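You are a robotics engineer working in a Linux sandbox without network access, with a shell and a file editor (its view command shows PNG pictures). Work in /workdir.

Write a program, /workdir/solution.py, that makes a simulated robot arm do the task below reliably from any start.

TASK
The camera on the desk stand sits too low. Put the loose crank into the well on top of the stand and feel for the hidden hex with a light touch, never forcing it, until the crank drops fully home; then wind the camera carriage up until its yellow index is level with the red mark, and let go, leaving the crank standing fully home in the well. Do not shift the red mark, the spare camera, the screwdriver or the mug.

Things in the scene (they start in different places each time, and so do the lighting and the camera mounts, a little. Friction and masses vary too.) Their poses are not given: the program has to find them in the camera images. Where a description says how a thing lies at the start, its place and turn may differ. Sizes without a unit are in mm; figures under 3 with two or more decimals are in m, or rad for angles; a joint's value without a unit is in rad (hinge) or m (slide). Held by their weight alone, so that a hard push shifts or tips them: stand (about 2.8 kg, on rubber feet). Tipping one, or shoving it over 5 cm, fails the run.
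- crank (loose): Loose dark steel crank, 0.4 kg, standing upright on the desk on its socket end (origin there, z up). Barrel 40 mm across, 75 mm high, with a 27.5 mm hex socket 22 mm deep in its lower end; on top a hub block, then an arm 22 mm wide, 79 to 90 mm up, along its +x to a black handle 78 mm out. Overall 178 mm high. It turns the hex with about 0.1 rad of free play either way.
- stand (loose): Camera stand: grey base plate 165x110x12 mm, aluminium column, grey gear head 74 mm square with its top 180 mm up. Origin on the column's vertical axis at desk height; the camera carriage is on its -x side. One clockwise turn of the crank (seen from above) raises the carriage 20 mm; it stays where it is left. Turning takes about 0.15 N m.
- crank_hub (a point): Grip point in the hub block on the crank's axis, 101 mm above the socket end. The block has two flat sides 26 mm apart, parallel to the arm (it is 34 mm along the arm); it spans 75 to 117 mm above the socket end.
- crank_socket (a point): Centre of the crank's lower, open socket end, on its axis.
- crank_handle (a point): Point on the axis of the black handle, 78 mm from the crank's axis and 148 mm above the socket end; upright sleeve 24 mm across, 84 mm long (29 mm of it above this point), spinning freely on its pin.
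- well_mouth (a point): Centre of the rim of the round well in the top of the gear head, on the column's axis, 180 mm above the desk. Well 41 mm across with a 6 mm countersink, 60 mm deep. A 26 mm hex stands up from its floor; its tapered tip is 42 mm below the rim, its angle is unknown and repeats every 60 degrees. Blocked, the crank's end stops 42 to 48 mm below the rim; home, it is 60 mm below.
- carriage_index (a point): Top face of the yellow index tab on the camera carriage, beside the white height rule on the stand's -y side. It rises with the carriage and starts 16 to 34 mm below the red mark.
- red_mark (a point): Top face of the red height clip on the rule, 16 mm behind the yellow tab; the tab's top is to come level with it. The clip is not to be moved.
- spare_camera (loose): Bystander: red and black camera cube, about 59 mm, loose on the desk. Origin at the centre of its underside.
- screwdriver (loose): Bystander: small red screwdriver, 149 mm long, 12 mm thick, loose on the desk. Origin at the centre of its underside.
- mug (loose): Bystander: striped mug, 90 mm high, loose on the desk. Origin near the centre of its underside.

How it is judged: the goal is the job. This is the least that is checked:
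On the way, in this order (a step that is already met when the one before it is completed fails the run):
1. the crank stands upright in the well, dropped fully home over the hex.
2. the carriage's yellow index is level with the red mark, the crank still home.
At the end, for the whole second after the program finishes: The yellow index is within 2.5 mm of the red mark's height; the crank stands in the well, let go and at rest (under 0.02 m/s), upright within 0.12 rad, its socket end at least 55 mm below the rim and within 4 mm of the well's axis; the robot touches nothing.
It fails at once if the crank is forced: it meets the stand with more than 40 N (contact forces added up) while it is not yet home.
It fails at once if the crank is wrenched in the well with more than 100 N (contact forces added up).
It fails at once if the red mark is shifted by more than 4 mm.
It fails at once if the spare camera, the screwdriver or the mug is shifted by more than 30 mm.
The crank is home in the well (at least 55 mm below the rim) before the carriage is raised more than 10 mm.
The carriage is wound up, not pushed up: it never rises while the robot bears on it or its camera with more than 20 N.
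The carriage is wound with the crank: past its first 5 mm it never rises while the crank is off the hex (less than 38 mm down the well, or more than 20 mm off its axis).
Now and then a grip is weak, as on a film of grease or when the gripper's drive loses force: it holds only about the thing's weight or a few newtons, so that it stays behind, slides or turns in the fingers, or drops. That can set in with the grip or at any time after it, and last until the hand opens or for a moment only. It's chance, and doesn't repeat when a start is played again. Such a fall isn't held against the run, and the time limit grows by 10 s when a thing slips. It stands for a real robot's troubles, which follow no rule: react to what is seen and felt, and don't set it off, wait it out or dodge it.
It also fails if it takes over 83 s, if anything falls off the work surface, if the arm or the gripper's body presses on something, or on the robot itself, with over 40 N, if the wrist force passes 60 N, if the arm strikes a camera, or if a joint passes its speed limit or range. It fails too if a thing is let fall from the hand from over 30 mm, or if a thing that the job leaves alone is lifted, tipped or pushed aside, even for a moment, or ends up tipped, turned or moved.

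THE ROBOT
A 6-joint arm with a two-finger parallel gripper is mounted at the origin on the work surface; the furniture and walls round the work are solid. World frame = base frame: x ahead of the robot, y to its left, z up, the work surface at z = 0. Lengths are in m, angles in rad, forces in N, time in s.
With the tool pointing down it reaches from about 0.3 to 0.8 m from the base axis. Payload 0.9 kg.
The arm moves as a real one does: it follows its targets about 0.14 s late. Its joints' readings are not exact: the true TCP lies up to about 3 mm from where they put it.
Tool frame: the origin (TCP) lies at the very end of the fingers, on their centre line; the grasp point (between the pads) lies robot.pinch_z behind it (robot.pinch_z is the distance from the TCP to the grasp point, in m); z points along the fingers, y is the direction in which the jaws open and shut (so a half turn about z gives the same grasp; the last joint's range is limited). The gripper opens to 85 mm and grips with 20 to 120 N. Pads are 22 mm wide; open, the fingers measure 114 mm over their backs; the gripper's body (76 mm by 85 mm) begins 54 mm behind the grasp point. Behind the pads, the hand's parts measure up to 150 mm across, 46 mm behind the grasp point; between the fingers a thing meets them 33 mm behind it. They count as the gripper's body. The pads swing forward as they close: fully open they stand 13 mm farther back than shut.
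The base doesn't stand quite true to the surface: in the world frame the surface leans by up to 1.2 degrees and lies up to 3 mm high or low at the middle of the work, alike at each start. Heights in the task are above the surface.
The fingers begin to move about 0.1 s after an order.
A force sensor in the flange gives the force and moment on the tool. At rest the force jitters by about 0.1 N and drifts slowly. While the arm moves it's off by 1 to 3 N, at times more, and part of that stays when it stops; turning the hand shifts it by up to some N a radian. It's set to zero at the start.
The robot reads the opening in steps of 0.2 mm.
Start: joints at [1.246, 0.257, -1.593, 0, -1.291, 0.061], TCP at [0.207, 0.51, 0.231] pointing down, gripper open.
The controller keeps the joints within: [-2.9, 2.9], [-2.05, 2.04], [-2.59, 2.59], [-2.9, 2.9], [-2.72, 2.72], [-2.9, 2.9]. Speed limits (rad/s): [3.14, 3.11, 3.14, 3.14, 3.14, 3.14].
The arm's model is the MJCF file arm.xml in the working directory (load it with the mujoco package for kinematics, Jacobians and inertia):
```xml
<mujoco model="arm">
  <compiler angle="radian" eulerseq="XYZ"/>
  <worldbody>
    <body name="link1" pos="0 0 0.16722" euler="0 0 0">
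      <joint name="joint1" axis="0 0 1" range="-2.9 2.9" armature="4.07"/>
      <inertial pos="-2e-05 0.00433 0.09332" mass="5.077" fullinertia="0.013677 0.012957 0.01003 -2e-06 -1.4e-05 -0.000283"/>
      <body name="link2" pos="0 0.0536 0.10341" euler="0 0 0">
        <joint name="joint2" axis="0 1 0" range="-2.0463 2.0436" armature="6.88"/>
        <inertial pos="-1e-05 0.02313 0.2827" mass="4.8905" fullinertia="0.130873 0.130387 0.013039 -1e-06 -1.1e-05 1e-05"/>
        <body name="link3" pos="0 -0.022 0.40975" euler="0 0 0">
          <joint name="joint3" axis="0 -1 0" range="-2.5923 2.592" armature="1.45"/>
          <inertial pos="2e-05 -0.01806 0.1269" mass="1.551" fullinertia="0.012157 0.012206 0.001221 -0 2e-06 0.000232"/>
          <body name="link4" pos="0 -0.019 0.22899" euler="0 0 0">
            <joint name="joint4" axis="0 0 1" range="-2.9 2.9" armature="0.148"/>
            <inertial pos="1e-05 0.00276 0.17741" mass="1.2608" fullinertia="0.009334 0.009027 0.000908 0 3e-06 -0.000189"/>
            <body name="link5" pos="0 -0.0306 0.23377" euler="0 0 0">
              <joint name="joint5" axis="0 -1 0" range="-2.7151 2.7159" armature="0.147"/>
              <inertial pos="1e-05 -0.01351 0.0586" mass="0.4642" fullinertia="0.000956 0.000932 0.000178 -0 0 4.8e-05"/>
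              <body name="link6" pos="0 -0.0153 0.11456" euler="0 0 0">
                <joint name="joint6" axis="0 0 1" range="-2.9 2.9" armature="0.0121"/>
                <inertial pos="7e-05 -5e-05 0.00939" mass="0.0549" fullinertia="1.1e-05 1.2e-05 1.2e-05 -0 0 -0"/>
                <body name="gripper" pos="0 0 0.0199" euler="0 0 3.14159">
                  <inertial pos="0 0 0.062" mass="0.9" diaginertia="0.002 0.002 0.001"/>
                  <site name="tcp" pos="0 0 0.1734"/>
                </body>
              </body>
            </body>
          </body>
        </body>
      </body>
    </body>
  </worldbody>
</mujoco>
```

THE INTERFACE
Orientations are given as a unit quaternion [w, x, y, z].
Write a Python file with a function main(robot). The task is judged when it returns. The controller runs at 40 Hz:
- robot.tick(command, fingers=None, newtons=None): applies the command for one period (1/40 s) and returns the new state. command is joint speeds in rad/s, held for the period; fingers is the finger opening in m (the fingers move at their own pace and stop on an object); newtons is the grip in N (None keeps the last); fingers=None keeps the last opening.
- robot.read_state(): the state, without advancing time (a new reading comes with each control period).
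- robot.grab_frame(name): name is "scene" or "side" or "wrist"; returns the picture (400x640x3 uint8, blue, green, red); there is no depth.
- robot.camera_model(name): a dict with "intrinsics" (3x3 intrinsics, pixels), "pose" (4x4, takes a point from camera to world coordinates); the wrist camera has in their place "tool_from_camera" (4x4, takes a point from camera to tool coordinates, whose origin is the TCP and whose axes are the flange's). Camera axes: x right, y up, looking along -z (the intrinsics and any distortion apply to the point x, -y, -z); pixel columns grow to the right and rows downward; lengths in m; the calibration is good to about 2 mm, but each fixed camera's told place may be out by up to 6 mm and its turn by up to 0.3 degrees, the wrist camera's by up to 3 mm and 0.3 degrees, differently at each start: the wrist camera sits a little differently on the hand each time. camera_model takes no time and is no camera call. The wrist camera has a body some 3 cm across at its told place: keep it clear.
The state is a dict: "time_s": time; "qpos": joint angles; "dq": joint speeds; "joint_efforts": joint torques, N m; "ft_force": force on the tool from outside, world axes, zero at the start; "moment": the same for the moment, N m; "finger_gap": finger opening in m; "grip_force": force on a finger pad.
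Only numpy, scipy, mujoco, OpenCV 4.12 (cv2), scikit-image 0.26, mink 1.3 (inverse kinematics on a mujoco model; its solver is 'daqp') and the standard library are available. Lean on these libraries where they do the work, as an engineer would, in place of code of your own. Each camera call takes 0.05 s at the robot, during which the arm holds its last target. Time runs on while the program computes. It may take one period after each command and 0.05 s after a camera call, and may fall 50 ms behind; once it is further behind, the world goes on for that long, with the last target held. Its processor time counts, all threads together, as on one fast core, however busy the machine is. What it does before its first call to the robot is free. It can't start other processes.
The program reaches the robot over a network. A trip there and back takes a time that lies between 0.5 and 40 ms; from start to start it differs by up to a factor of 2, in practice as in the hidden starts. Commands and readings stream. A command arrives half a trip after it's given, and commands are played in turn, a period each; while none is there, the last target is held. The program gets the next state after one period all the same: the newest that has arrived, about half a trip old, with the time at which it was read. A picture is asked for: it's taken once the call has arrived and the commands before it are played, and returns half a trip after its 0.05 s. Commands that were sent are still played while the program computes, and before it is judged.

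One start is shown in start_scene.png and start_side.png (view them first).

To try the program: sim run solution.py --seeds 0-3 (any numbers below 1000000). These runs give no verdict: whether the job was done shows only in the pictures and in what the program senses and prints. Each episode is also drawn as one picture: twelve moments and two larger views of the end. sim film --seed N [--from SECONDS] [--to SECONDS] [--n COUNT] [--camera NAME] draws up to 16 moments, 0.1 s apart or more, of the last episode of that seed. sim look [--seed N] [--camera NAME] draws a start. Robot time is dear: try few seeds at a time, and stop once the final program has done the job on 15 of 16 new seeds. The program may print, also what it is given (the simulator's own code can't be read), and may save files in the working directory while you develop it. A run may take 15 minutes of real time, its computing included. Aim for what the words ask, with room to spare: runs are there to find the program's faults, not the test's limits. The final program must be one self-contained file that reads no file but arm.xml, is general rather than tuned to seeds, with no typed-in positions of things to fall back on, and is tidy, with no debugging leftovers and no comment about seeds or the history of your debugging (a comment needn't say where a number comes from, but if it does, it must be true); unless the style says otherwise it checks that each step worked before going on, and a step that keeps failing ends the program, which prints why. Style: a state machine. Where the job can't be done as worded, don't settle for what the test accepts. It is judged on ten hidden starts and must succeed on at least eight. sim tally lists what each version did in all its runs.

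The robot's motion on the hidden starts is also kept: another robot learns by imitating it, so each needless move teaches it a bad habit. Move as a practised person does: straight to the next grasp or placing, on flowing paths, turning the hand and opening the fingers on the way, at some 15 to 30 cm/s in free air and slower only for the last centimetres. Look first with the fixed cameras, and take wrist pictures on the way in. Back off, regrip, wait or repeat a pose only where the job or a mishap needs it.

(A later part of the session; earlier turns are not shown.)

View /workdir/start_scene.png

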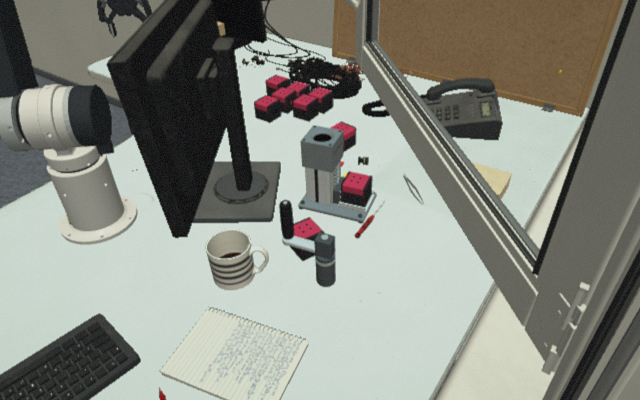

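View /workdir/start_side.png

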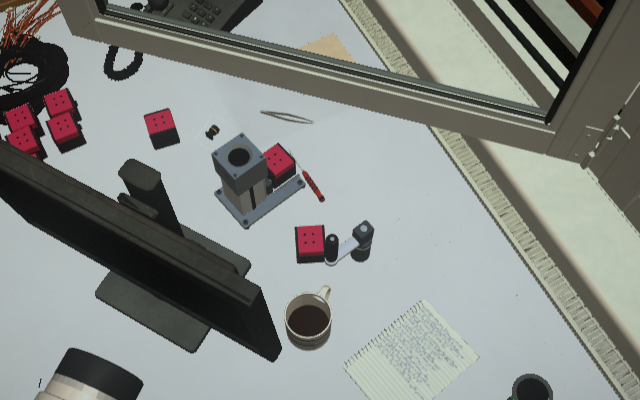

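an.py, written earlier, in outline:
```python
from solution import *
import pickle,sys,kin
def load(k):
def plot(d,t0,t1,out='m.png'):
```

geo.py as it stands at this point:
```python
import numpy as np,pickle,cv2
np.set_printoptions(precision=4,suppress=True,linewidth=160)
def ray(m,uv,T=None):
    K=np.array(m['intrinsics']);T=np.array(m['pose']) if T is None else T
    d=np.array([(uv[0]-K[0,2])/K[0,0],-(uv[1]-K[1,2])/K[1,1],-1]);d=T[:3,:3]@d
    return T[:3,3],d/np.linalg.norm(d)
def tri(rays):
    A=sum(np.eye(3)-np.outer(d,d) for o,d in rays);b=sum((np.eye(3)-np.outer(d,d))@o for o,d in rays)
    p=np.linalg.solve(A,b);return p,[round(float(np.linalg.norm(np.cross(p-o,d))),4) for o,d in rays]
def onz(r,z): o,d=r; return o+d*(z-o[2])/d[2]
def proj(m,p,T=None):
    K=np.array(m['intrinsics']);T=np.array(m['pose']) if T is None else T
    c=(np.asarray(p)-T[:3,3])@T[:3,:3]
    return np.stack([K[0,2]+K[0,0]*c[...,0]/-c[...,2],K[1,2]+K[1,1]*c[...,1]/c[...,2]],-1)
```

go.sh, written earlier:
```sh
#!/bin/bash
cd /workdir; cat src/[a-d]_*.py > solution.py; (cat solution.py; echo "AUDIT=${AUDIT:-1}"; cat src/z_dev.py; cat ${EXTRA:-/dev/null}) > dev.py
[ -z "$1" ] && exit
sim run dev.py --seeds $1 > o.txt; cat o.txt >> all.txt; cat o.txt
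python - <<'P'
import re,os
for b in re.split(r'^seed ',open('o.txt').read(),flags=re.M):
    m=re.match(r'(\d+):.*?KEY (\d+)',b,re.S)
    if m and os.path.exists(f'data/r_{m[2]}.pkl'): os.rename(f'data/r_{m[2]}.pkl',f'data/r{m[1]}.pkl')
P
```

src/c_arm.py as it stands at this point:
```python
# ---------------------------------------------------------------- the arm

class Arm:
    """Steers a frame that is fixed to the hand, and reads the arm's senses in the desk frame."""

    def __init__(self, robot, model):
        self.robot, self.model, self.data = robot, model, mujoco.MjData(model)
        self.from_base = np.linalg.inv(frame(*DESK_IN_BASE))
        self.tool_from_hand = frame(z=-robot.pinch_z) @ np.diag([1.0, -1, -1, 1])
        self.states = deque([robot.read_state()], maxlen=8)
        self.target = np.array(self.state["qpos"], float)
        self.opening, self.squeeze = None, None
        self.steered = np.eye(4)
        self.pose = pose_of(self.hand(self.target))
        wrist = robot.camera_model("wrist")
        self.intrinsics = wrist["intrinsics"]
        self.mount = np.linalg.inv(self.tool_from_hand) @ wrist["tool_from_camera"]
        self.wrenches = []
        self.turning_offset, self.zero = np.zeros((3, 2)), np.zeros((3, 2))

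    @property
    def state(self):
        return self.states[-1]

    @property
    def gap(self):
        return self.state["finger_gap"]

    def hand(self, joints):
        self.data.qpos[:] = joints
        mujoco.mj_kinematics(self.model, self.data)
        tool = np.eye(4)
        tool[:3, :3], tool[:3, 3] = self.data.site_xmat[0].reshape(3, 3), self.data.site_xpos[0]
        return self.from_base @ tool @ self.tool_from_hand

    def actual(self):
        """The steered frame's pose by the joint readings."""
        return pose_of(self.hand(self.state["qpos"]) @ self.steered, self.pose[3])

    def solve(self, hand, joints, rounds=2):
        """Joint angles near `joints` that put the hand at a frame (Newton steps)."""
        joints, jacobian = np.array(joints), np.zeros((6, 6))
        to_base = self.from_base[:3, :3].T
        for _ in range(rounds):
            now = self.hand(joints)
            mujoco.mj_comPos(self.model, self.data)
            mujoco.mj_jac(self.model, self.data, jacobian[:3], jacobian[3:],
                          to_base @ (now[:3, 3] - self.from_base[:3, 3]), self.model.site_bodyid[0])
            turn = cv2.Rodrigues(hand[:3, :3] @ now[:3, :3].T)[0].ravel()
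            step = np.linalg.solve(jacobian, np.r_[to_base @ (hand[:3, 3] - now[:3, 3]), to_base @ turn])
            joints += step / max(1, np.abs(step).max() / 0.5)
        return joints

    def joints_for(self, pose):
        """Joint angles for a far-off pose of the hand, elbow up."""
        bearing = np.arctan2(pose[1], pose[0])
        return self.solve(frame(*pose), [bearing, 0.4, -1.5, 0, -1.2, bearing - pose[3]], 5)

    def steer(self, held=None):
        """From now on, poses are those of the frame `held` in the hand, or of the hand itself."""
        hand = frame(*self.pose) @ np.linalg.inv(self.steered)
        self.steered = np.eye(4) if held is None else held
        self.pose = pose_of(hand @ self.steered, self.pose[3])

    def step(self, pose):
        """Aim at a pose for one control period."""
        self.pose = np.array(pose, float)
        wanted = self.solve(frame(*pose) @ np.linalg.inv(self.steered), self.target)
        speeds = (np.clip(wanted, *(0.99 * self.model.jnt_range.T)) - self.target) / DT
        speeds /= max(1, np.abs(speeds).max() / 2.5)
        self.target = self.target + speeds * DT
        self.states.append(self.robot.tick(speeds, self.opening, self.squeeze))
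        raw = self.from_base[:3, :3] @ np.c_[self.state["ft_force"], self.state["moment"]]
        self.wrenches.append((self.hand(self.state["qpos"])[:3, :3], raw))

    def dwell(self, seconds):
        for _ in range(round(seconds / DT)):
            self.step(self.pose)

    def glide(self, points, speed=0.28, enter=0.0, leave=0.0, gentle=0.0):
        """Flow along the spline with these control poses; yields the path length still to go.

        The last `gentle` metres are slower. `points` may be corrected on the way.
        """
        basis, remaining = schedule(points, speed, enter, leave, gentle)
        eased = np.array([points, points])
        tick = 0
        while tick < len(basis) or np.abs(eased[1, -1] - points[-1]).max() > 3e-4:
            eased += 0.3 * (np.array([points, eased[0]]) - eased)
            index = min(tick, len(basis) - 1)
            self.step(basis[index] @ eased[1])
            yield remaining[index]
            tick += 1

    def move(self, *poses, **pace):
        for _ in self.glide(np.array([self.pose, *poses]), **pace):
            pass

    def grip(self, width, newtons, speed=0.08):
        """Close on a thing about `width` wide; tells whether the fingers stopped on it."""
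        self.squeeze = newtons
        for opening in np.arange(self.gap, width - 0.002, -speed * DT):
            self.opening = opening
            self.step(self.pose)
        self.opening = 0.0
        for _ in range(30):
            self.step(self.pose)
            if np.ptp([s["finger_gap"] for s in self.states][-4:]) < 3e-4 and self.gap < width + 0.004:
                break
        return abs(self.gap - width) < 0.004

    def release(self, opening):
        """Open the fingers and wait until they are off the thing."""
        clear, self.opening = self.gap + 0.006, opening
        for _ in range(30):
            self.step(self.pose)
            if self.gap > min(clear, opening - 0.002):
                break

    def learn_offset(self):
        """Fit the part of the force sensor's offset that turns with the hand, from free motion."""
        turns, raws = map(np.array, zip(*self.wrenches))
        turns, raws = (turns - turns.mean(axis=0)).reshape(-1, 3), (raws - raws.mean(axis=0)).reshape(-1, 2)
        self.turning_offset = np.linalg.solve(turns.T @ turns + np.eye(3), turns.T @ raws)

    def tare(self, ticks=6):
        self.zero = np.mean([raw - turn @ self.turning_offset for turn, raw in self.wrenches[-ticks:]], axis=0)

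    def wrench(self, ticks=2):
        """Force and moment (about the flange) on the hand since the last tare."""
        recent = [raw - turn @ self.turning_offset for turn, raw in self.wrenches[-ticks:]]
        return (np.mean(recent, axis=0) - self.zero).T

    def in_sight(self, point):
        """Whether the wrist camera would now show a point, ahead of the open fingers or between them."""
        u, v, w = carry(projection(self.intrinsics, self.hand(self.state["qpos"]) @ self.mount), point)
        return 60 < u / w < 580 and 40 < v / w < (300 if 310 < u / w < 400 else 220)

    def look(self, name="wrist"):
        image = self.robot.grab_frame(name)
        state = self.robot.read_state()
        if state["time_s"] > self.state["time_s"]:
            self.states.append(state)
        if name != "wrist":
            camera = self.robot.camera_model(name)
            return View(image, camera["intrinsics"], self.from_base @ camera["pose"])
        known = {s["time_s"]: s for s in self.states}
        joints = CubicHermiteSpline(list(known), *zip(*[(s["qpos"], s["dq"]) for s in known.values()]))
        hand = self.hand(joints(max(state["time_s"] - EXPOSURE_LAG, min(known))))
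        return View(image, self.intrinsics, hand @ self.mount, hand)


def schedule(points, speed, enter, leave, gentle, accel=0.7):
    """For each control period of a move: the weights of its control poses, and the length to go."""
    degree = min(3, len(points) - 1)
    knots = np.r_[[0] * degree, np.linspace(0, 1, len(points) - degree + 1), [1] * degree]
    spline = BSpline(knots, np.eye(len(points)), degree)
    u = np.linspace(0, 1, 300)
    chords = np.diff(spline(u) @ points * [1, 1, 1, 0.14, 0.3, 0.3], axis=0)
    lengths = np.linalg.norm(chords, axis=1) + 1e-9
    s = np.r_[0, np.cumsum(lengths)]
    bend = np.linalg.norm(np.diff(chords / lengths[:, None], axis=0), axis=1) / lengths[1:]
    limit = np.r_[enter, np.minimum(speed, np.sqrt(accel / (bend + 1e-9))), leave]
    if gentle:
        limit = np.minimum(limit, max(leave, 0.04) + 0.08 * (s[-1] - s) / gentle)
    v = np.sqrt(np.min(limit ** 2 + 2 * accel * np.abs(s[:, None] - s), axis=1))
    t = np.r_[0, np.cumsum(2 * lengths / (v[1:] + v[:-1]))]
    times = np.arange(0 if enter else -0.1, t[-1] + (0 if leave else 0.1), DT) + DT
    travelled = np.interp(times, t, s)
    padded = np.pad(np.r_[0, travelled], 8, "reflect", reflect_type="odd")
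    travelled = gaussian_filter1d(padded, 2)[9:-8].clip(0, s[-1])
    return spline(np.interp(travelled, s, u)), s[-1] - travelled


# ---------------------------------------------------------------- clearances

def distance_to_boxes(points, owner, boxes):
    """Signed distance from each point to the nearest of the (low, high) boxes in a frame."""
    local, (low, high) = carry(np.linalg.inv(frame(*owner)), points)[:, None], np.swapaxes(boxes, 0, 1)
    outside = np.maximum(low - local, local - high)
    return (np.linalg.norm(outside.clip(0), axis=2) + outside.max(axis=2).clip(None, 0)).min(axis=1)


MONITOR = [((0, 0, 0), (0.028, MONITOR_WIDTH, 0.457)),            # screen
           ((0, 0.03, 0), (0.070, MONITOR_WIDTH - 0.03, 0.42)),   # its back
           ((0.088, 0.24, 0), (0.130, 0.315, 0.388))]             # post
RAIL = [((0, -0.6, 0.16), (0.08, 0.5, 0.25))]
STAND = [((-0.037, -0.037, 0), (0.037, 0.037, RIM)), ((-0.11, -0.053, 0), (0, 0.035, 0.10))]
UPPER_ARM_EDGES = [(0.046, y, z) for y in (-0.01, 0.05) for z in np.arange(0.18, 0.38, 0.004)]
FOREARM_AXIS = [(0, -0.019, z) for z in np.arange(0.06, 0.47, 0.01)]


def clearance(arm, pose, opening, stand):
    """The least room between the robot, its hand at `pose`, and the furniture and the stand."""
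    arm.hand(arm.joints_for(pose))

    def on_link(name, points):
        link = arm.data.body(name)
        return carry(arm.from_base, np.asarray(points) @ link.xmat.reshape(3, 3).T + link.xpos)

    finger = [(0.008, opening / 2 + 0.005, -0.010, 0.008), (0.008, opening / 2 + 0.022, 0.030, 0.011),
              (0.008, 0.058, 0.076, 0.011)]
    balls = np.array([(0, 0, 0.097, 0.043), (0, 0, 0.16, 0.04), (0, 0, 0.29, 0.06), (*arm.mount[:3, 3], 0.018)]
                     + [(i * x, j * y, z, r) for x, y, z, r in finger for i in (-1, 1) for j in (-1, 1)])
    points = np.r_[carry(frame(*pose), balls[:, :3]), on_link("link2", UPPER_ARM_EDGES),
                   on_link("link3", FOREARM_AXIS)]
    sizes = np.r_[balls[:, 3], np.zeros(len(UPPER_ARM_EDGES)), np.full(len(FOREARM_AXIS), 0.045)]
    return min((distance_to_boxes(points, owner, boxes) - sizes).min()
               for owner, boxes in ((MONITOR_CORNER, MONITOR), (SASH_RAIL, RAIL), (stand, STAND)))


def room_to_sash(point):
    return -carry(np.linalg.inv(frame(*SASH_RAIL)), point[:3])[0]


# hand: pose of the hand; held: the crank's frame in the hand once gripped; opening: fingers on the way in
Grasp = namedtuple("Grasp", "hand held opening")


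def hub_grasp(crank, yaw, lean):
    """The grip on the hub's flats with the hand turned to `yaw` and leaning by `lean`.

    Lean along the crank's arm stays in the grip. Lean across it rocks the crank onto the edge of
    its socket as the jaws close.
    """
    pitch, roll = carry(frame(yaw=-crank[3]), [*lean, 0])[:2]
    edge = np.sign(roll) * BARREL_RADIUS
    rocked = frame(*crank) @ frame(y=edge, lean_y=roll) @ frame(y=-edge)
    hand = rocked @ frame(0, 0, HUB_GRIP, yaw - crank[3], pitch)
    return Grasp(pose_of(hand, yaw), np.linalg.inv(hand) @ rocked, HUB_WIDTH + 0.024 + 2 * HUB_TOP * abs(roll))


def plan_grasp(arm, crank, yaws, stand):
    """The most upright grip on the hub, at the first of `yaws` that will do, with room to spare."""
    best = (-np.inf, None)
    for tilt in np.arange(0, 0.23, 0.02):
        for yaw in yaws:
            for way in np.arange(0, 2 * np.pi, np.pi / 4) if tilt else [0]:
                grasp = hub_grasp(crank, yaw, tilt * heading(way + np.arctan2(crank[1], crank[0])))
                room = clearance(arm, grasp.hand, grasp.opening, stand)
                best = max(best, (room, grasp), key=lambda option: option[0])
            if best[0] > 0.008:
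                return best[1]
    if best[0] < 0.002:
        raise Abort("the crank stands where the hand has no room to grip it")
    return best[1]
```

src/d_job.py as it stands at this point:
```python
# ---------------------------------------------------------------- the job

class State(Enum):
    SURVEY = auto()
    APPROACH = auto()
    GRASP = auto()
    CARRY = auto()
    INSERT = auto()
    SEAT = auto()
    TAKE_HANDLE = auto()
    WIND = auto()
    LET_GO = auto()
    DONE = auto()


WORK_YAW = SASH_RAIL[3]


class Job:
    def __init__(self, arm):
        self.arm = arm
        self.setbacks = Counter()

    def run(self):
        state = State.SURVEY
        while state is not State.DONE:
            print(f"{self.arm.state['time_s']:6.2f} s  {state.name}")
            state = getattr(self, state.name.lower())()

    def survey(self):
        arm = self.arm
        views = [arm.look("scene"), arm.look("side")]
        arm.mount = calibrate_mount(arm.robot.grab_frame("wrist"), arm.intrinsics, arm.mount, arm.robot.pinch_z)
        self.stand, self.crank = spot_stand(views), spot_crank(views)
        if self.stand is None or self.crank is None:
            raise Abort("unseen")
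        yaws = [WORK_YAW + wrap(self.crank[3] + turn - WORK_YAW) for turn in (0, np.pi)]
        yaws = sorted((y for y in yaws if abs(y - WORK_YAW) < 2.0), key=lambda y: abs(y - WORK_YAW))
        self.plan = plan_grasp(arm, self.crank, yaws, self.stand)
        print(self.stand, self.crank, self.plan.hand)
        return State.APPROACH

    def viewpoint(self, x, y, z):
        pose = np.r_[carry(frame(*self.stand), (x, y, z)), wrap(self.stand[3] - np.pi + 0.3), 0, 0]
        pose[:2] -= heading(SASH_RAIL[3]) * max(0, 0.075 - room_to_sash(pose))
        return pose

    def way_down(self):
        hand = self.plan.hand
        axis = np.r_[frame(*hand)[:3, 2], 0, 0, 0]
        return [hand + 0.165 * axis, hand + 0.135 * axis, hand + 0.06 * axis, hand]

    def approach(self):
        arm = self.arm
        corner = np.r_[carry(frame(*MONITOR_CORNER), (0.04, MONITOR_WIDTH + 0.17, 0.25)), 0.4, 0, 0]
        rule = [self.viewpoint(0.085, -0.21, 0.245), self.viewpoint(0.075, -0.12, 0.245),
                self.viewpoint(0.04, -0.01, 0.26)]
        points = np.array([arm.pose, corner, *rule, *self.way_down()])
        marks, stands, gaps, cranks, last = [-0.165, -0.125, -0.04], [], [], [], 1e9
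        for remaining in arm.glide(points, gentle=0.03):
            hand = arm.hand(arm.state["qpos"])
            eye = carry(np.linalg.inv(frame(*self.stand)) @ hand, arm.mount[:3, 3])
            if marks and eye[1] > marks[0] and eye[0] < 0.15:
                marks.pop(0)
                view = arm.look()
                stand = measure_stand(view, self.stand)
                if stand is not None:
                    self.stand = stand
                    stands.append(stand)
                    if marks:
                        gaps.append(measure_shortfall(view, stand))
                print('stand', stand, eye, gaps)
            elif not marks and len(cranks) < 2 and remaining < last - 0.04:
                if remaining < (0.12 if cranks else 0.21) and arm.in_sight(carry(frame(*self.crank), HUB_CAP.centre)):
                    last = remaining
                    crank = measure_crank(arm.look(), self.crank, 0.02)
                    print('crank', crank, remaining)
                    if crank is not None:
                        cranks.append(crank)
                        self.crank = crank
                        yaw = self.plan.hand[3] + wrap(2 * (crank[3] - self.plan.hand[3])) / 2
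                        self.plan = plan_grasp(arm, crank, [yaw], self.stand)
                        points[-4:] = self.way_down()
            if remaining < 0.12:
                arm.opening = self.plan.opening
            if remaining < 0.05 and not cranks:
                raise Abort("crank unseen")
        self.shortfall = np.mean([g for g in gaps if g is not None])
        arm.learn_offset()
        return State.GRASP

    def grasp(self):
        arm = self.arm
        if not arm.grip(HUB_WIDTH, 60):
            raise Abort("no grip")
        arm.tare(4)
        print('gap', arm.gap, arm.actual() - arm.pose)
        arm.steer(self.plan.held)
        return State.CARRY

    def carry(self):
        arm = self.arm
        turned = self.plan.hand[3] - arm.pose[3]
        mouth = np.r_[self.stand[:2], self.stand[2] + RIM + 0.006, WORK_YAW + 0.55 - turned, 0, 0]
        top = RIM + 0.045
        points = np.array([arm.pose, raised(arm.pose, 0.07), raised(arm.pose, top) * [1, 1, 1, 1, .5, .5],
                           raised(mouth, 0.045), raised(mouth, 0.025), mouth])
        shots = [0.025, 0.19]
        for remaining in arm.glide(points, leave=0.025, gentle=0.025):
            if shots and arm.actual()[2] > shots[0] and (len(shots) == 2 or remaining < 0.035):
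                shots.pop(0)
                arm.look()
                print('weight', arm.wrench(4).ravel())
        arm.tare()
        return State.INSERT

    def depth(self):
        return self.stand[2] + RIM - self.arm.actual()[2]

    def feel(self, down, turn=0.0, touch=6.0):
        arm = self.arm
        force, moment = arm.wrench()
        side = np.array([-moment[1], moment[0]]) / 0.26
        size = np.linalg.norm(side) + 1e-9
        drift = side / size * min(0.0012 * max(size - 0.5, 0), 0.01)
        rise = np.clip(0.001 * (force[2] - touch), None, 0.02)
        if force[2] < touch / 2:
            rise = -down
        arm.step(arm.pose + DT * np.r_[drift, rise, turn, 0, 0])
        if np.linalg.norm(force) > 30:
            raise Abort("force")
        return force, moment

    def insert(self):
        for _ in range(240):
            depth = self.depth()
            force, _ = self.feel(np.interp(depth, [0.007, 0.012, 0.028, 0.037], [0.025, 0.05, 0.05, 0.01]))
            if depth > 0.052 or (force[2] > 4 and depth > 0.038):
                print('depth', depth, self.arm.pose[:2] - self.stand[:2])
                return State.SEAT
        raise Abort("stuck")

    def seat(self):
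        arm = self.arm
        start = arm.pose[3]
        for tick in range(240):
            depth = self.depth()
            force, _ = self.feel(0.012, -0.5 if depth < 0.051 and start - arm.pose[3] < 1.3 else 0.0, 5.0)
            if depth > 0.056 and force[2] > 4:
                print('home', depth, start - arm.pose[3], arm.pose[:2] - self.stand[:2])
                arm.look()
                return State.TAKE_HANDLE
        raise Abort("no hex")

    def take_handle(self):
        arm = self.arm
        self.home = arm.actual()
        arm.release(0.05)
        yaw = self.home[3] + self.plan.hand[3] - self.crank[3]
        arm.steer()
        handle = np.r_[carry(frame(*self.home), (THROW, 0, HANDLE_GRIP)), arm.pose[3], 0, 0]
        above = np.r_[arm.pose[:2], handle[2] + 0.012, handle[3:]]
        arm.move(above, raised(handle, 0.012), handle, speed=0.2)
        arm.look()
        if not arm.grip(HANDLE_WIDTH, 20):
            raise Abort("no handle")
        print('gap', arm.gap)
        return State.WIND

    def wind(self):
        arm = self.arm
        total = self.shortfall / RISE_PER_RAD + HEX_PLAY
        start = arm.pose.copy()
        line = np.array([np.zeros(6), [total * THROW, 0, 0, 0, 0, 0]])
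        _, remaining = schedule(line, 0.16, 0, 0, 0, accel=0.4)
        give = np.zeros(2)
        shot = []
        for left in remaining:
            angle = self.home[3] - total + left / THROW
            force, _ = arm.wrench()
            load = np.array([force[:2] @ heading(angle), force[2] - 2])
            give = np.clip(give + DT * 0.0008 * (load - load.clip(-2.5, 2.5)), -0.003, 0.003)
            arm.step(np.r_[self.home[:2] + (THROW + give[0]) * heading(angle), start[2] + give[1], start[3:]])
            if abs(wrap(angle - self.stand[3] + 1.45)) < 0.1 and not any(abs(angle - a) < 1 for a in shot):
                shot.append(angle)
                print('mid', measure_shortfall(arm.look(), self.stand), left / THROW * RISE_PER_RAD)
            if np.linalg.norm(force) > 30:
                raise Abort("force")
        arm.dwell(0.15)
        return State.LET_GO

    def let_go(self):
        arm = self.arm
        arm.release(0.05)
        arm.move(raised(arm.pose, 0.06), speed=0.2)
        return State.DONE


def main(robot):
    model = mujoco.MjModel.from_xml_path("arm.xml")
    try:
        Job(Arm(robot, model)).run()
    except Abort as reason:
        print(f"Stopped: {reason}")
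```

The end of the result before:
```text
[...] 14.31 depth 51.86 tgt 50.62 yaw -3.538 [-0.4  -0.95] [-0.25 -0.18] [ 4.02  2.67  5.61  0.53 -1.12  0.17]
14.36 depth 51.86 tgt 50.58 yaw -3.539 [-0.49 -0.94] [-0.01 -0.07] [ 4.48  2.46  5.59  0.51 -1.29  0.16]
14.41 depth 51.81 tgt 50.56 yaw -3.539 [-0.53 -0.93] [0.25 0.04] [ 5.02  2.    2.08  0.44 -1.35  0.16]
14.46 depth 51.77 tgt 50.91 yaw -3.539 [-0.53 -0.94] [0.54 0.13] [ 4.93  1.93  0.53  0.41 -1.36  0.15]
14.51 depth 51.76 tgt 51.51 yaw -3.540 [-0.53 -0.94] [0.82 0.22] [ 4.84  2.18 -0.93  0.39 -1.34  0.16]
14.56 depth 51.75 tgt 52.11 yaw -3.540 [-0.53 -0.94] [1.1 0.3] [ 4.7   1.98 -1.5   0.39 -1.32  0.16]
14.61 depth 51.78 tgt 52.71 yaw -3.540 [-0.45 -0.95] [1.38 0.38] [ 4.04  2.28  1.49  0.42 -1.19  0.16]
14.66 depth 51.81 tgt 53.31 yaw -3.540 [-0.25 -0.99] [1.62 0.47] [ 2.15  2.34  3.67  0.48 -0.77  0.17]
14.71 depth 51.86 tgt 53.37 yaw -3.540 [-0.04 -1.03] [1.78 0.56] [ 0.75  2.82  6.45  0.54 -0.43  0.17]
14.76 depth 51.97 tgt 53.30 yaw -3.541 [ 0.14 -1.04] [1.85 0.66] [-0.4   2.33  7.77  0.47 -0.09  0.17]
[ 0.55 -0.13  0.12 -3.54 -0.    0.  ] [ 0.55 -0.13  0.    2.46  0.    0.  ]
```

```bash
cd /workdir; cat >> an.py <<'E'
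def loads(d,tags=('INSERT','SEAT','WIND')):
    st=d['job']['stand'];DK=np.linalg.inv(frame(*d['desk']));out=[]
    for l in d['log']:
        if l['tag'] not in tags: continue
        T=DK@kin.fk(l['s']['qpos']);fl=T[:3,3]-.1734*T[:3,2];F=l['w'][:3];M=l['w'][3:]
        dep=.06 if l['tag']=='WIND' else max(st[2]+.18-l['act'][2],.012)
        c=np.r_[st[:2],st[2]+.18-(dep+.007)/2];Mw=M+np.cross(fl-c,F)
        out.append((l['tag'],l['t'],F,Mw,max(2*np.linalg.norm(Mw[:2])/max(dep-.007,.03),np.linalg.norm(F[:2]))+abs(F[2]-4)+2*abs(Mw[2])/.026,l))
    return out
E
python -c "
from an import *
d=load(3);h=d['job']['home']
for tag,t,F,Mw,s,l in loads(d,('WIND',))[::5]:
  v=l['act'][:2]-h[:2];a=np.arctan2(v[1],v[0]);R=frame(yaw=-a)[:3,:3]
  print('%.2f a %.2f r %.1f z %.1f'%(t,a,np.linalg.norm(v)*1e3,(l['act'][2]-h[2])*1e3),l['act'][4:]*1e3,R@F,R@Mw,round(s))
print(max(x[4] for x in loads(d,('SEAT',))))
"
```

```text
19.61 a 2.74 r 77.9 z 156.4 [-0.63  0.16] [0.62 1.7  6.42] [-0.05 -0.4   0.13] 27
19.73 a 2.74 r 77.9 z 156.4 [-0.61  0.17] [0.43 1.57 6.32] [-0.01 -0.45  0.12] 28
19.86 a 2.73 r 78.1 z 156.4 [-0.59  0.21] [-1.1   2.38  4.63] [ 0.09 -0.52  0.19] 35
19.98 a 2.67 r 78.8 z 156.3 [-1.59  0.35] [-3.35  3.06 -1.39] [-0.05 -0.04  0.24] 28
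20.11 a 2.52 r 77.9 z 156.7 [-3.36  0.5 ] [-1.87  3.8  -1.01] [-0.2  -0.09  0.29] 36
20.23 a 2.29 r 77.5 z 157.0 [-2.51  0.33] [-0.3   3.74  1.08] [-0.16  0.09  0.28] 32
20.36 a 2.04 r 77.7 z 157.0 [-1.38  0.16] [0.52 3.17 3.27] [-0.02  0.11  0.25] 24
20.48 a 1.78 r 78.2 z 157.0 [-0.92  0.12] [-0.37  3.49  4.7 ] [-0.13 -0.17  0.28] 30
20.61 a 1.53 r 78.6 z 157.1 [-0.63  0.06] [0.22 3.09 6.2 ] [-0.04 -0.15  0.25] 27
20.78 a 1.20 r 80.9 z 156.4 [0.83 0.08] [-2.87  2.98  7.9 ] [-0.15 -0.4   0.25] 39
20.91 a 1.03 r 81.0 z 156.7 [ 1.72 -0.01] [-3.07  3.63  3.12] [-0.3  -0.1   0.31] 37
21.03 a 0.80 r 80.9 z 156.9 [ 0.39 -0.1 ] [-1.02  3.71  5.07] [-0.31 -0.25  0.31] 40
21.16 a 0.56 r 80.9 z 156.9 [-1.22 -1.34] [0.54 3.29 5.71] [-0.14 -0.15  0.26] 29
21.28 a 0.31 r 80.5 z 157.1 [-3.65 -1.87] [1.85 4.48 7.09] [-0.37 -0.38  0.34] 50
21.41 a 0.04 r 79.4 z 157.6 [-5.92 -1.4 ] [3.65 3.97 7.7 ] [-0.21 -0.31  0.3 ] 41
21.53 a -0.24 r 78.6 z 157.9 [-6.48 -1.09] [2.49 3.43 6.83] [-0.1  -0.61  0.26] 46
21.66 a -0.50 r 79.2 z 157.3 [-3.75 -1.39] [ 4.43  3.05 11.93] [-0.   -0.62  0.23] 49
21.78 a -0.77 r 78.7 z 157.5 [-1.03 -1.25] [3.47 3.74 7.88] [-0.24 -0.4   0.29] 44
21.91 a -1.03 r 78.3 z 157.5 [ 0.59 -0.94] [2.41 3.53 5.97] [-0.23 -0.39  0.27] 40
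22.03 a -1.29 r 78.0 z 157.5 [ 1.99 -1.31] [1.57 3.25 3.61] [-0.17 -0.3   0.25] 33
22.16 a -1.54 r 78.0 z 157.4 [ 3.03 -1.38] [1.44 3.45 1.29] [-0.21 -0.06  0.26] 31
22.28 a -1.80 r 77.9 z 157.3 [ 3.84 -1.59] [-0.24  2.7   1.94] [-0.   -0.46  0.21] 36
22.41 a -2.05 r 78.8 z 156.9 [ 4.65 -2.01] [-3.69  2.32 -2.61] [ 0.12 -0.18  0.16] 27
22.53 a -2.30 r 79.5 z 156.5 [ 4.61 -1.92] [-4.37  3.79 -3.69] [-0.28 -0.17  0.28] 42
22.66 a -2.55 r 79.2 z 156.5 [ 4.75 -1.73] [-3.05  2.83 -2.93] [ 0.08 -0.31  0.21] 35
22.78 a -2.79 r 78.8 z 156.6 [ 5.22 -0.54] [-1.92  2.97 -3.23] [ 0.11 -0.28  0.23] 36
22.91 a -3.06 r 77.6 z 157.1 [4.32 0.47] [-0.37  2.53 -2.31] [ 0.25 -0.15  0.18] 31
23.03 a 2.96 r 77.2 z 157.3 [4.33 0.64] [-0.96  3.09 -1.26] [ 0.11 -0.36  0.23] 37
23.16 a 2.71 r 78.1 z 157.0 [3.29 0.95] [-4.    3.06 -5.93] [ 0.08 -0.09  0.23] 33
23.28 a 2.46 r 77.2 z 157.5 [0.67 1.29] [-0.32  2.89 -0.5 ] [ 0.11 -0.19  0.22] 30
23.41 a 2.18 r 76.1 z 158.0 [-1.07  1.38] [1.82 2.94 3.7 ] [ 0.08 -0.18  0.22] 25
23.53 a 1.92 r 76.2 z 158.1 [-1.28  1.31] [2.02 3.05 4.81] [ 0.02 -0.17  0.24] 26
23.66 a 1.66 r 76.5 z 158.1 [-1.42  1.29] [2.21 3.03 5.71] [ 0.02 -0.15  0.23] 25
23.78 a 1.40 r 77.4 z 158.1 [-1.53  0.9 ] [0.29 3.59 2.86] [-0.2  -0.08  0.28] 31
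23.96 a 1.11 r 79.4 z 157.3 [-0.37  0.89] [-1.32  3.24  4.86] [-0.2  -0.14  0.26] 30
24.08 a 0.91 r 79.2 z 157.7 [-0.07  0.8 ] [0.26 4.02 1.84] [-0.31  0.13  0.32] 39
24.21 a 0.67 r 79.5 z 157.6 [-1.49  0.16] [1.34 3.17 3.67] [-0.04  0.05  0.26] 24
24.33 a 0.43 r 79.4 z 157.7 [-3.06 -0.34] [1.71 4.51 4.  ] [-0.38 -0.07  0.36] 42
24.46 a 0.16 r 78.8 z 158.0 [-5.21 -0.21] [2.54 3.58 6.6 ] [-0.08 -0.4   0.28] 39
24.58 a -0.11 r 78.0 z 158.3 [-6.12  0.12] [3.88 3.56 7.87] [-0.11 -0.3   0.27] 36
24.71 a -0.38 r 78.1 z 158.2 [-4.86  0.09] [3.02 2.42 6.39] [ 0.18 -0.11  0.19] 25
24.83 a -0.64 r 78.2 z 157.8 [-1.34 -0.5 ] [3.88 3.28 9.11] [-0.11 -0.42  0.25] 41
24.96 a -0.90 r 78.0 z 157.8 [-0.04 -0.76] [3.12 2.78 8.61] [ 0.01 -0.5   0.21] 40
25.08 a -1.15 r 77.5 z 158.0 [ 1.46 -1.06] [1.71 2.81 3.74] [-0.08 -0.35  0.22] 31
25.21 a -1.34 r 77.4 z 158.0 [ 2.41 -1.39] [1.03 2.74 1.86] [-0.14 -0.25  0.21] 29
25.33 a -1.45 r 77.0 z 158.2 [ 1.85 -1.25] [0.93 2.44 0.42] [-0.1  -0.13  0.17] 23
25.46 a -1.50 r 76.8 z 158.4 [ 1.09 -0.56] [-0.06  2.5  -1.03] [-0.11 -0.32  0.19] 32
25.58 a -1.50 r 76.7 z 158.4 [ 0.58 -0.27] [ 0.01  2.68 -1.58] [-0.17 -0.25  0.19] 32
29.058356377817923
```

```bash
cd /workdir; cat >> an.py <<'E'
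def view(d,i):
    p=d['pics'][i];DK=np.linalg.inv(frame(*d['desk']));m=d['cm'][p['name']]
    return View(p['im'],m['intrinsics'],p['hand']@d['mount'],p['hand']) if p['name']=='wrist' else View(p['im'],m['intrinsics'],DK@m['pose'])
E
cat > t1.py <<'E'
from an import *
d=load(3);st=d['job']['stand'];print([(i,p['tag'],p['name']) for i,p in enumerate(d['pics'])])
I=[]
for i in (8,9):
    v=view(d,i);C=v.hand@d['pics'][i]['steered'];im=cv2.resize((255*(d['pics'][i]['im'][160:340,290:410]/255.)**.6).astype(np.uint8),None,fx=5,fy=5,interpolation=cv2.INTER_CUBIC)
    for z,r in ((0,.02),(.06,.02),(.075,.02),(.1175,.007)):
        for p in v.project(carry(C,np.c_[r*heading(np.linspace(0,6.28,40)).T,np.full(40,z)])): cv2.circle(im,tuple(((p-(290,160)+.5)*5).astype(int)),1,(0,255,0),-1)
    I.append(im)
J=[]
for i in (0,14):
    v=view(d,i);c=v.project(carry(frame(*st),(-.075,0,.09))).astype(int);J.append(cv2.resize(d['pics'][i]['im'][c[1]-45:c[1]+30,c[0]-60:c[0]+40],None,fx=6,fy=6,interpolation=cv2.INTER_CUBIC))
cv2.imwrite('m.png',np.hstack(I+[np.vstack(J)]))
v=view(d,3);R=[]
import geo
for i,uv in ((3,(505,50)),(5,(366,55))):
    v=view(d,i);pk=(v.colour[...,2]-v.colour[...,1]>70)&(v.colour[...,2]>190);n,l,s_,c=cv2.connectedComponentsWithStats(pk.astype(np.uint8));R.append(geo.ray(d['cm']['wrist'],c[l[uv[1],uv[0]]],v.hand@d['mount']))
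print(carry(np.linalg.inv(frame(*st)),geo.tri(R)[0])*1e3,plate_height(view(d,3),st,INDEX)*1e3)
E
python t1.py
```

View /workdir/m.png

```text
[(0, 'SURVEY', 'scene'), (1, 'SURVEY', 'side'), (2, 'SURVEY', 'wrist'), (3, 'APPROACH', 'wrist'), (4, 'APPROACH', 'wrist'), (5, 'APPROACH', 'wrist'), (6, 'APPROACH', 'wrist'), (7, 'APPROACH', 'wrist'), (8, 'CARRY', 'wrist'), (9, 'CARRY', 'wrist'), (10, 'SEAT', 'wrist'), (11, 'TAKE_HANDLE', 'wrist'), (12, 'WIND', 'wrist'), (13, 'WIND', 'wrist'), (14, 'AUDIT', 'scene'), (15, 'AUDIT', 'side'), (16, 'AUDIT', 'wrist'), (17, 'AUDIT', 'wrist')]
[ 1534.3413    87.9667 -5300.3592] 52.84029850595936
```

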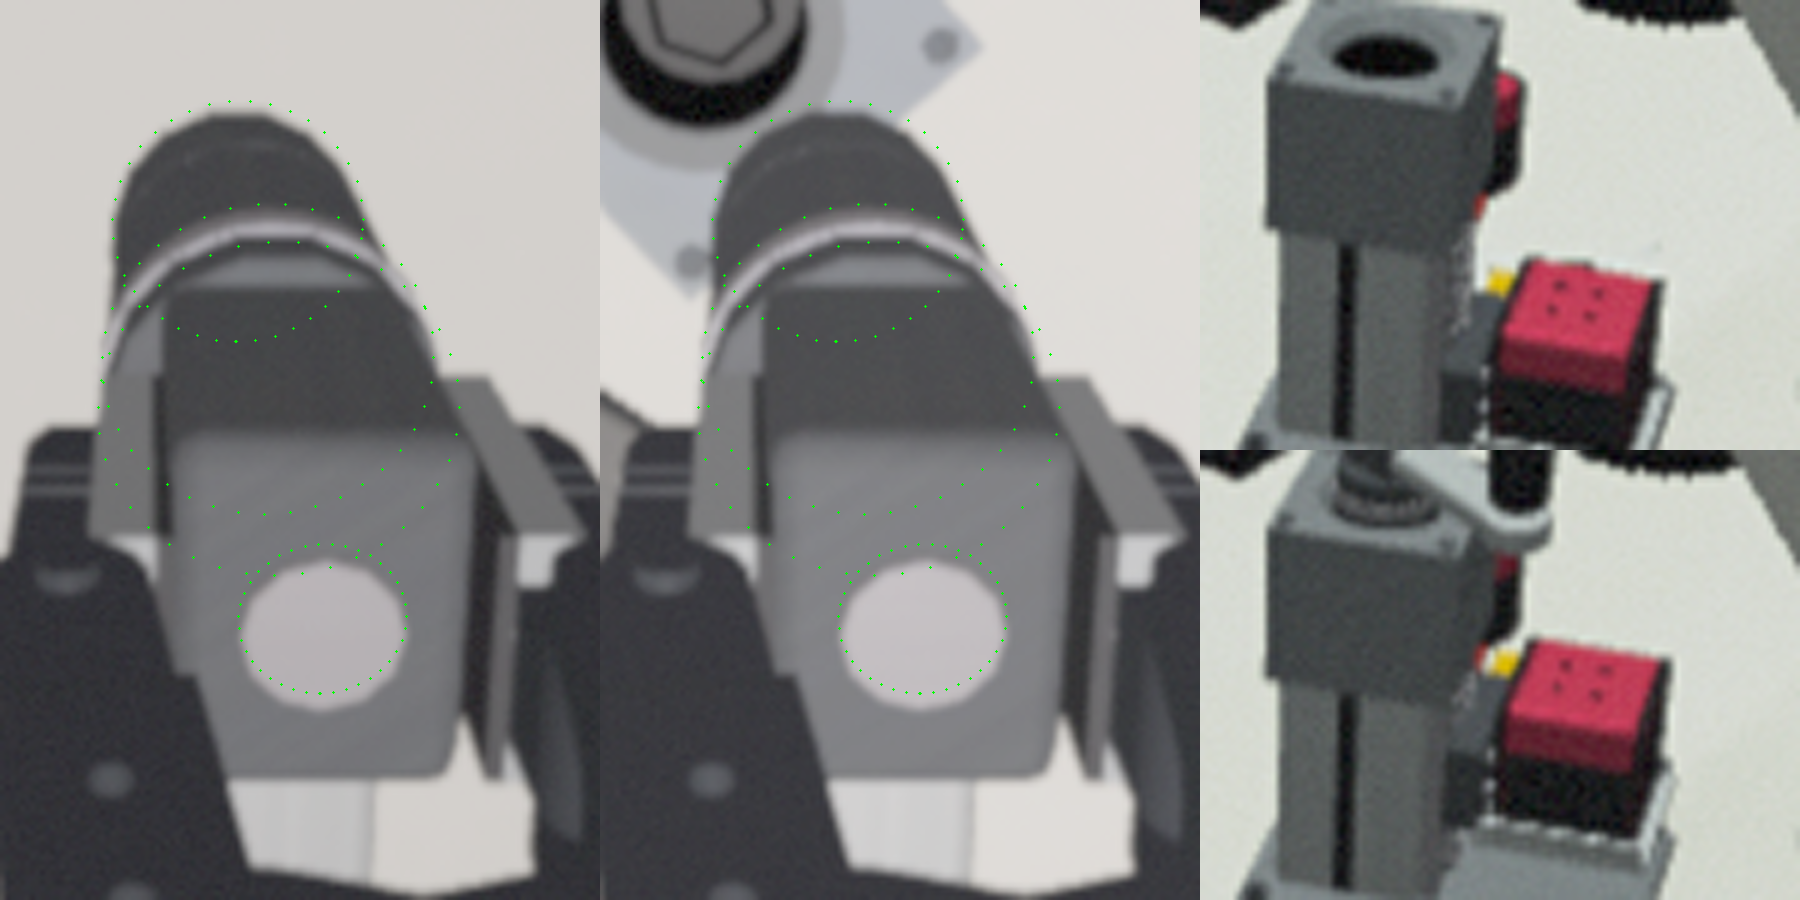

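```bash
cd /workdir; cat >> src/b_vision.py <<'E'
def measure_held(view, held):
    """The crank's frame in the hand, from the cap on its hub and its far end; None if it has strayed."""
    def place(d):
        return view.hand @ frame(*d[:3], 0, *d[3:]) @ held

    far_end = HANDLE_CAP if held[0, 0] > 0 else BARREL_END
    fitted, seen = fit_circles(view, [HUB_CAP, far_end], place, (0.002, 0.001, 0.001, 0.03, 0.004),
                               (0.008, 0.003, 0.0015))
    return np.linalg.inv(view.hand) @ fitted if seen.min() > 0.6 else None


def measure_rise(before, after, stand):
    """How far the carriage rose between two pictures of one fixed camera; None if it isn't seen."""
    lid = carry(frame(*stand), (-0.078, 0, 0.088))
    centre = tuple(before.project(lid))
    patch, scene = (cv2.resize(cv2.getRectSubPix(view.colour @ np.float32([0, -1, 1]), (size, size), centre),
                               None, fx=3, fy=3, interpolation=cv2.INTER_CUBIC).clip(15)
                    for view, size in ((before, 41), (after, 85)))
    fit = cv2.matchTemplate(scene, patch, cv2.TM_CCOEFF_NORMED)
    _, score, _, (i, j) = cv2.minMaxLoc(fit[1:-1, 1:-1])
    shift = (np.array([i + vertex(*fit[j + 1, i:i + 3]), j + vertex(*fit[j:j + 3, i + 1])]) + 1) / 3 - 22
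    rises = np.arange(-0.01, 0.05, 0.00005)
    misses = np.linalg.norm(before.project(lid + np.outer(rises, (0, 0, 1))) - centre - shift, axis=1)
    return rises[misses.argmin()] if score > 0.7 and misses.min() < 2 else None


E
python - <<'E'
p='src/c_arm.py';s=open(p).read()
s=s.replace("self.pose = pose_of(hand @ self.steered, self.pose[3])","self.pose = pose_of(hand @ self.steered, pose_of(hand)[3] + pose_of(self.steered)[3])")
open(p,'w').write(s)
p='src/d_job.py';s=open(p).read()
a=s.index("    def grasp(self)");b=s.index("def main")
s=s[:a]+'''    def grasp(self):
        arm = self.arm
        arm.tare(4)
        if not arm.grip(HUB_WIDTH, 60):
            raise Abort("no grip")
        arm.steer(self.plan.held)
        return State.CARRY

    def carry(self):
        arm = self.arm
        mouth = np.r_[self.stand[:2], self.stand[2] + RIM + 0.006,
                      WORK_YAW + 0.55 + pose_of(arm.steered)[3], 0, 0]
        top = RIM + 0.045
        points = np.array([arm.pose, raised(arm.pose, 0.07), raised(arm.pose, top) * [1, 1, 1, 1, .5, .5],
                           raised(mouth, 0.045), raised(mouth, 0.025), mouth])
        shots = [0.02, 0.19]
        for remaining in arm.glide(points, leave=0.025, gentle=0.02):
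            if shots and arm.actual()[2] > shots[0] and (len(shots) == 2 or remaining < 0.035):
                shots.pop(0)
                held = measure_held(arm.look(), arm.steered)
                print('weight', arm.wrench(4).ravel(), None if held is None else pose_of(np.linalg.inv(arm.steered) @ held) * 1e3)
                if held is None:
                    arm.dwell(.3); arm.look(); arm.dwell(.5)
                    raise Abort('slip')
                if shots:
                    points[-3:] = [pose_of(frame(*p) @ np.linalg.inv(held) @ arm.steered, p[3]) for p in points[-3:]]
                    self.held = held
        arm.steer(self.held)
        arm.tare()
        return State.INSERT

    def depth(self):
        return self.stand[2] + RIM - self.arm.actual()[2]

    def insert(self):
        arm = self.arm
        for _ in range(240):
            depth = self.depth()
            force, moment = arm.wrench()
            if depth > 0.047 or (force[2] > 2.0 and depth > 0.038):
                print('depth', depth, (arm.pose[:2] - self.stand[:2]) * 1e3)
                return State.SEAT
            side = np.array([-moment[1], moment[0]]) / 0.26
            drift = 0.001 * (side - side.clip(-1, 1))
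            down = np.interp(depth, [0.005, 0.010, 0.028, 0.038], [0.025, 0.05, 0.05, 0.009])
            arm.step(arm.pose + DT * np.r_[drift, -down * np.clip(1 - force[2] / 8, -0.3, 1), 0, 0, 0])
            if np.linalg.norm(force) > 25:
                raise Abort("force")
        raise Abort("stuck")

    def seat(self):
        arm = self.arm
        arm.opening = HUB_WIDTH + 0.002
        arm.step(np.r_[arm.pose[:2], arm.actual()[2], arm.pose[3:]])
        self.unwound = arm.look("scene")
        arm.dwell(0.1)
        start = arm.pose[3]
        for tick in range(120):
            arm.step(arm.pose - [0, 0, 0, DT * min(0.8, 0.2 * (tick + 1)), 0, 0])
            if arm.wrench()[1][2] > 0.09:
                print('home', start - arm.pose[3], arm.gap)
                self.home = arm.actual()
                self.home[2:] = self.stand[2] + RIM - HOME_DEPTH, self.home[3] + 0.05, 0, 0
                return State.TAKE_HANDLE
            if start - arm.pose[3] > 1.5:
                break
        raise Abort("no hex")

    def take_handle(self):
        arm = self.arm
        arm.release(0.056)
        arm.steer()
        handle = np.r_[carry(frame(*self.home), (THROW, 0, HANDLE_GRIP)), arm.pose[3], 0, 0]
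        above = np.r_[arm.pose[:2], handle[2] + 0.012, handle[3:]]
        points = np.array([arm.pose, above, raised(handle, 0.012), handle])
        shot = False
        for remaining in arm.glide(points, speed=0.2):
            if remaining < 0.03 and not shot:
                shot = True
                view = arm.look()
                f, seen = fit_circles(view, [HUB_CAP, HANDLE_CAP], lambda d: frame(*(self.home[:4] + d)), (0.001, 0.001, 0.01, 0.1), (0.008, .003, 0.0015))
                print('crank', measure_crank(view, self.home, 0.015), self.home, (pose_of(f, self.home[3]) - self.home) * 1e3, seen)
        if not arm.grip(HANDLE_WIDTH, 20):
            raise Abort("no handle")
        return State.WIND

    def wind(self):
        arm = self.arm
        total = self.shortfall / RISE_PER_RAD
        start = arm.pose.copy()
        line = np.array([np.zeros(6), [total * THROW, 0, 0, 0, 0, 0]])
        _, remaining = schedule(line, 0.16, 0, 0, 0, accel=0.4)
        give = np.zeros(2)
        for left in remaining:
            angle = self.home[3] - total + left / THROW
            force, _ = arm.wrench()
            load = np.array([force[:2] @ heading(angle), force[2] - 2])
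            give = np.clip(give + DT * 0.0006 * (load - load.clip(-4, 4)), -0.003, 0.003)
            arm.step(np.r_[self.home[:2] + (THROW + give[0]) * heading(angle), start[2] + give[1], start[3:]])
            if np.linalg.norm(force) > 30 or abs(arm.gap - HANDLE_WIDTH) > 0.004:
                raise Abort("force")
        arm.dwell(0.15)
        print('rise', measure_rise(self.unwound, arm.look("scene"), self.stand), self.shortfall, give)
        return State.LET_GO

    def let_go(self):
        arm = self.arm
        arm.release(0.05)
        arm.move(raised(arm.pose, 0.06), speed=0.2)
        return State.DONE


'''+s[b:]
open(p,'w').write(s)
E
./go.sh; python -c "
from an import *
d=load(3);st=d['job']['stand'];print(measure_rise(view(d,0),view(d,14),st),measure_rise(view(d,0),view(d,0),st))
for i in (8,9):
  h=d['pics'][i]['steered'];print(pose_of(np.linalg.inv(h)@measure_held(view(d,i),h))*1e3)
"; ./go.sh 4-7
```

```text
0.03289999999999974 -6.071532165918825e-17
[ 1.93 -0.43 -0.97  0.    2.59  5.82]
[ 1.75 -0.63 -0.87  0.    3.38  7.11]
seed 4: ran (22.47 s, 0.06 s of it while the program computed)
  peaks (forces smoothed over 0.04 s; joint_speed as a share of its limit): {'wrist_N': 13.42, 'joint_speed': 0.35}
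  printed:
    KEY 119264
      0.00 s  SURVEY
    [ 0.48   -0.2025  0.      2.5478  0.      0.    ] [ 0.474  -0.387   0.      2.0071  0.      0.    ] [ 0.474  -0.387   0.105  -1.1345  0.      0.    ]
      0.10 s  APPROACH
    stand [ 0.4852 -0.2039  0.0024  2.6817  0.      0.    ] [ 0.0131 -0.1607  0.375 ] [np.float64(0.020722915825842583)]
    stand [ 0.4846 -0.2039  0.0022  2.6831  0.      0.    ] [-0.0079 -0.1248  0.3763] [np.float64(0.020722915825842583), np.float64(0.020784989568376946)]
    stand [ 0.4832 -0.204   0.001   2.6849  0.      0.    ] [-0.0299 -0.0397  0.3852] [np.float64(0.020722915825842583), np.float64(0.020784989568376946)]
    crank [ 0.4749 -0.3908  0.0012  2.0129  0.      0.    ] 0.20404239878671482
    crank [ 0.4744 -0.3884  0.0006  2.0214  0.      0.    ] 0.11951657505806534
      5.94 s  GRASP
      6.47 s  CARRY
    weight [ 0.5945  0.6884 -5.4147 -0.0215 -0.0243 -0.0023] [-2.9272 -0.0765 -3.1253  0.     40.6452  1.7137]
    weight [-0.4071  0.3344 -3.852   0.0461 -0.087   0.0611] [-3.6432 -0.9364 -2.4135  0.     43.1319  8.0242]
      8.87 s  INSERT
    depth 0.043784242554812114 [-0.2745  0.    ]
     10.94 s  SEAT
    home 0.9900000000000007 0.028044
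     12.39 s  TAKE_HANDLE
    crank [ 0.4825 -0.2037  0.1209 -3.6651  0.      0.    ] [ 0.4836 -0.2035  0.121  -3.6651  0.      0.    ] [ -1.1447  -0.1331  -0.143  -13.0316   0.       0.    ] [1.    0.125]
     14.27 s  WIND
    rise 0.020499999999999817 0.020753952697109765 [-0.0008  0.0006]
     18.27 s  LET_GO
    DONE 19.2417
    AUDIT None [ 0.4832 -0.204   0.001   2.6849  0.      0.    ] -0.00011202601833608383
seed 5: ran (22.79 s, 0.08 s of it while the program computed)
  peaks (forces smoothed over 0.04 s; joint_speed as a share of its limit): {'wrist_N': 11.96, 'joint_speed': 0.3}
  printed:
    KEY 113595
      0.00 s  SURVEY
    [ 0.5295 -0.1395  0.      2.1565  0.      0.    ] [ 0.507  -0.303   0.     -0.2618  0.      0.    ] [ 0.507  -0.303   0.105  -0.2618  0.      0.    ]
      0.10 s  APPROACH
    stand [ 0.5316 -0.1444  0.0028  2.2699  0.      0.    ] [ 0.016  -0.1647  0.3721] [np.float64(0.021755189271801326)]
    stand [ 0.5313 -0.1445  0.0025  2.2744  0.      0.    ] [-0.0043 -0.1245  0.3747] [np.float64(0.021755189271801326), np.float64(0.021488507789426528)]
    stand [ 0.5301 -0.1445  0.0006  2.2752  0.      0.    ] [-0.0426 -0.0392  0.3853] [np.float64(0.021755189271801326), np.float64(0.021488507789426528)]
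    crank [ 0.506  -0.3099  0.0008 -0.2383  0.      0.    ] 0.20927315135062052
    crank [ 0.5053 -0.309   0.0008 -0.2365  0.      0.    ] 0.1188365629079593
      5.99 s  GRASP
      6.52 s  CARRY
    weight [ 0.0768  0.0791 -8.0223 -0.0544  0.0523  0.0097] [ -4.5431   2.0922  -1.843    0.      34.5797 -20.4743]
    weight [ 0.189  -0.2138 -5.4741  0.0369  0.1062  0.1072] [ -4.5883   2.1217  -1.8541   0.      35.102  -20.536 ]
      8.67 s  INSERT
    depth 0.043965294896788215 [-3.3238  0.4328]
     11.49 s  SEAT
    home 0.5500000000000003 0.028044
     12.39 s  TAKE_HANDLE
    crank [ 0.5294 -0.1441  0.1208 -0.042   0.      0.    ] [ 0.5277 -0.144   0.1206 -0.0919  0.      0.    ] [  0.6907  -0.0257  -1.5283 -18.7962   0.       0.    ] [1.     0.2083]
     14.27 s  WIND
    rise 0.02124999999999981 0.021621848530613927 [-0.0001  0.0009]
     18.39 s  LET_GO
    DONE 19.3667
    AUDIT None [ 0.5301 -0.1445  0.0006  2.2752  0.      0.    ] -0.00034470611211193103
seed 6: ran (23.34 s, 0.08 s of it while the program computed)
  peaks (forces smoothed over 0.04 s; joint_speed as a share of its limit): {'wrist_N': 14.07, 'joint_speed': 0.25}
  printed:
    KEY 125988
      0.00 s  SURVEY
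    [ 0.513  -0.1425  0.      2.493   0.      0.    ] [ 0.462  -0.3255  0.     -0.2618  0.      0.    ] [ 0.462  -0.3255  0.105  -0.2618  0.      0.    ]
      0.10 s  APPROACH
    stand [ 0.5084 -0.1544  0.0018  2.6252  0.      0.    ] [ 0.0132 -0.1628  0.3699] [np.float64(0.028910709301351048)]
    stand [ 0.5078 -0.1541  0.0019  2.6262  0.      0.    ] [-0.0145 -0.1197  0.3738] [np.float64(0.028910709301351048), np.float64(0.029298356349151386)]
    stand [ 0.5064 -0.1541  0.0007  2.626   0.      0.    ] [-0.0368 -0.0339  0.3801] [np.float64(0.028910709301351048), np.float64(0.029298356349151386)]
    crank [ 0.4548 -0.3362  0.0007 -0.2414  0.      0.    ] 0.20394452556179354
    crank [ 0.4538 -0.3353  0.0006 -0.2428  0.      0.    ] 0.11990428753420912
      5.77 s  GRASP
      6.29 s  CARRY
    weight [ 0.6608  0.1074 -5.6686  0.0238  0.0024  0.0116] [-3.9235  0.9076 -1.8673  0.     31.279  -9.7982]
    weight [ 0.4225 -0.4082 -4.1862  0.0476  0.0543 -0.0697] [ -4.0907   0.9523  -1.9429   0.      32.7038 -10.2766]
      8.49 s  INSERT
    depth 0.04491798936311847 [-3.3413 -0.5807]
     11.04 s  SEAT
    home 0.4100000000000002 0.028044
     11.77 s  TAKE_HANDLE
    crank [ 0.5059 -0.1543  0.121   0.0898  0.      0.    ] [ 0.5033 -0.1556  0.1207  0.0453  0.      0.    ] [  0.9655   1.1836  -2.2991 -24.3381   0.       0.    ] [1.    0.375]
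     13.64 s  WIND
    rise 0.028399999999999766 0.029104532825251217 [-0.0004 -0.0006]
     18.92 s  LET_GO
    DONE 19.8917
    AUDIT None [ 0.5064 -0.1541  0.0007  2.626   0.      0.    ] 0.0003320387755290227
seed 7: ran (11.02 s, 0.07 s of it while the program computed)
  peaks (forces smoothed over 0.04 s; joint_speed as a share of its limit): {'wrist_N': 10.04, 'joint_speed': 0.61}
  printed:
    KEY 95421
      0.00 s  SURVEY
    [ 0.5235 -0.1335  0.      2.1103  0.      0.    ] [ 0.4575 -0.2655  0.     -1.8326  0.      0.    ] [ 0.4575 -0.2655  0.105   1.309   0.      0.    ]
      0.10 s  APPROACH
    stand [ 0.5245 -0.141   0.0022  2.2428  0.      0.    ] [ 0.0127 -0.1605  0.3703] [np.float64(0.02112776419345952)]
    stand [ 0.524  -0.1408  0.0019  2.2436  0.      0.    ] [-0.0076 -0.1229  0.3736] [np.float64(0.02112776419345952), np.float64(0.021234454667328928)]
    stand [ 0.5223 -0.1404  0.0005  2.2452  0.      0.    ] [-0.0238 -0.0393  0.3857] [np.float64(0.02112776419345952), np.float64(0.021234454667328928)]
    crank [ 0.4559 -0.2747  0.0001 -1.7875  0.      0.    ] 0.20985694199631388
    crank [ 0.4557 -0.2737  0.0003 -1.7954  0.      0.    ] 0.11792034623888936
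      6.37 s  GRASP
      6.89 s  CARRY
    weight [ 0.3219  0.2071 -7.0277  0.0091 -0.0072  0.0001] [ -0.0474   0.1874  -1.4389   0.     -10.547    0.2823]
    weight [ 0.4161  0.1689 -4.6077  0.0458 -0.0285 -0.0236] None
    Stopped: slip
seed 4 drawn, picture: /workdir/pics/film_33_4.png
seed 5 drawn, picture: /workdir/pics/film_33_5.png
seed 6 drawn, picture: /workdir/pics/film_33_6.png
seed 7 drawn, picture: /workdir/pics/film_33_7.png
4 run
```

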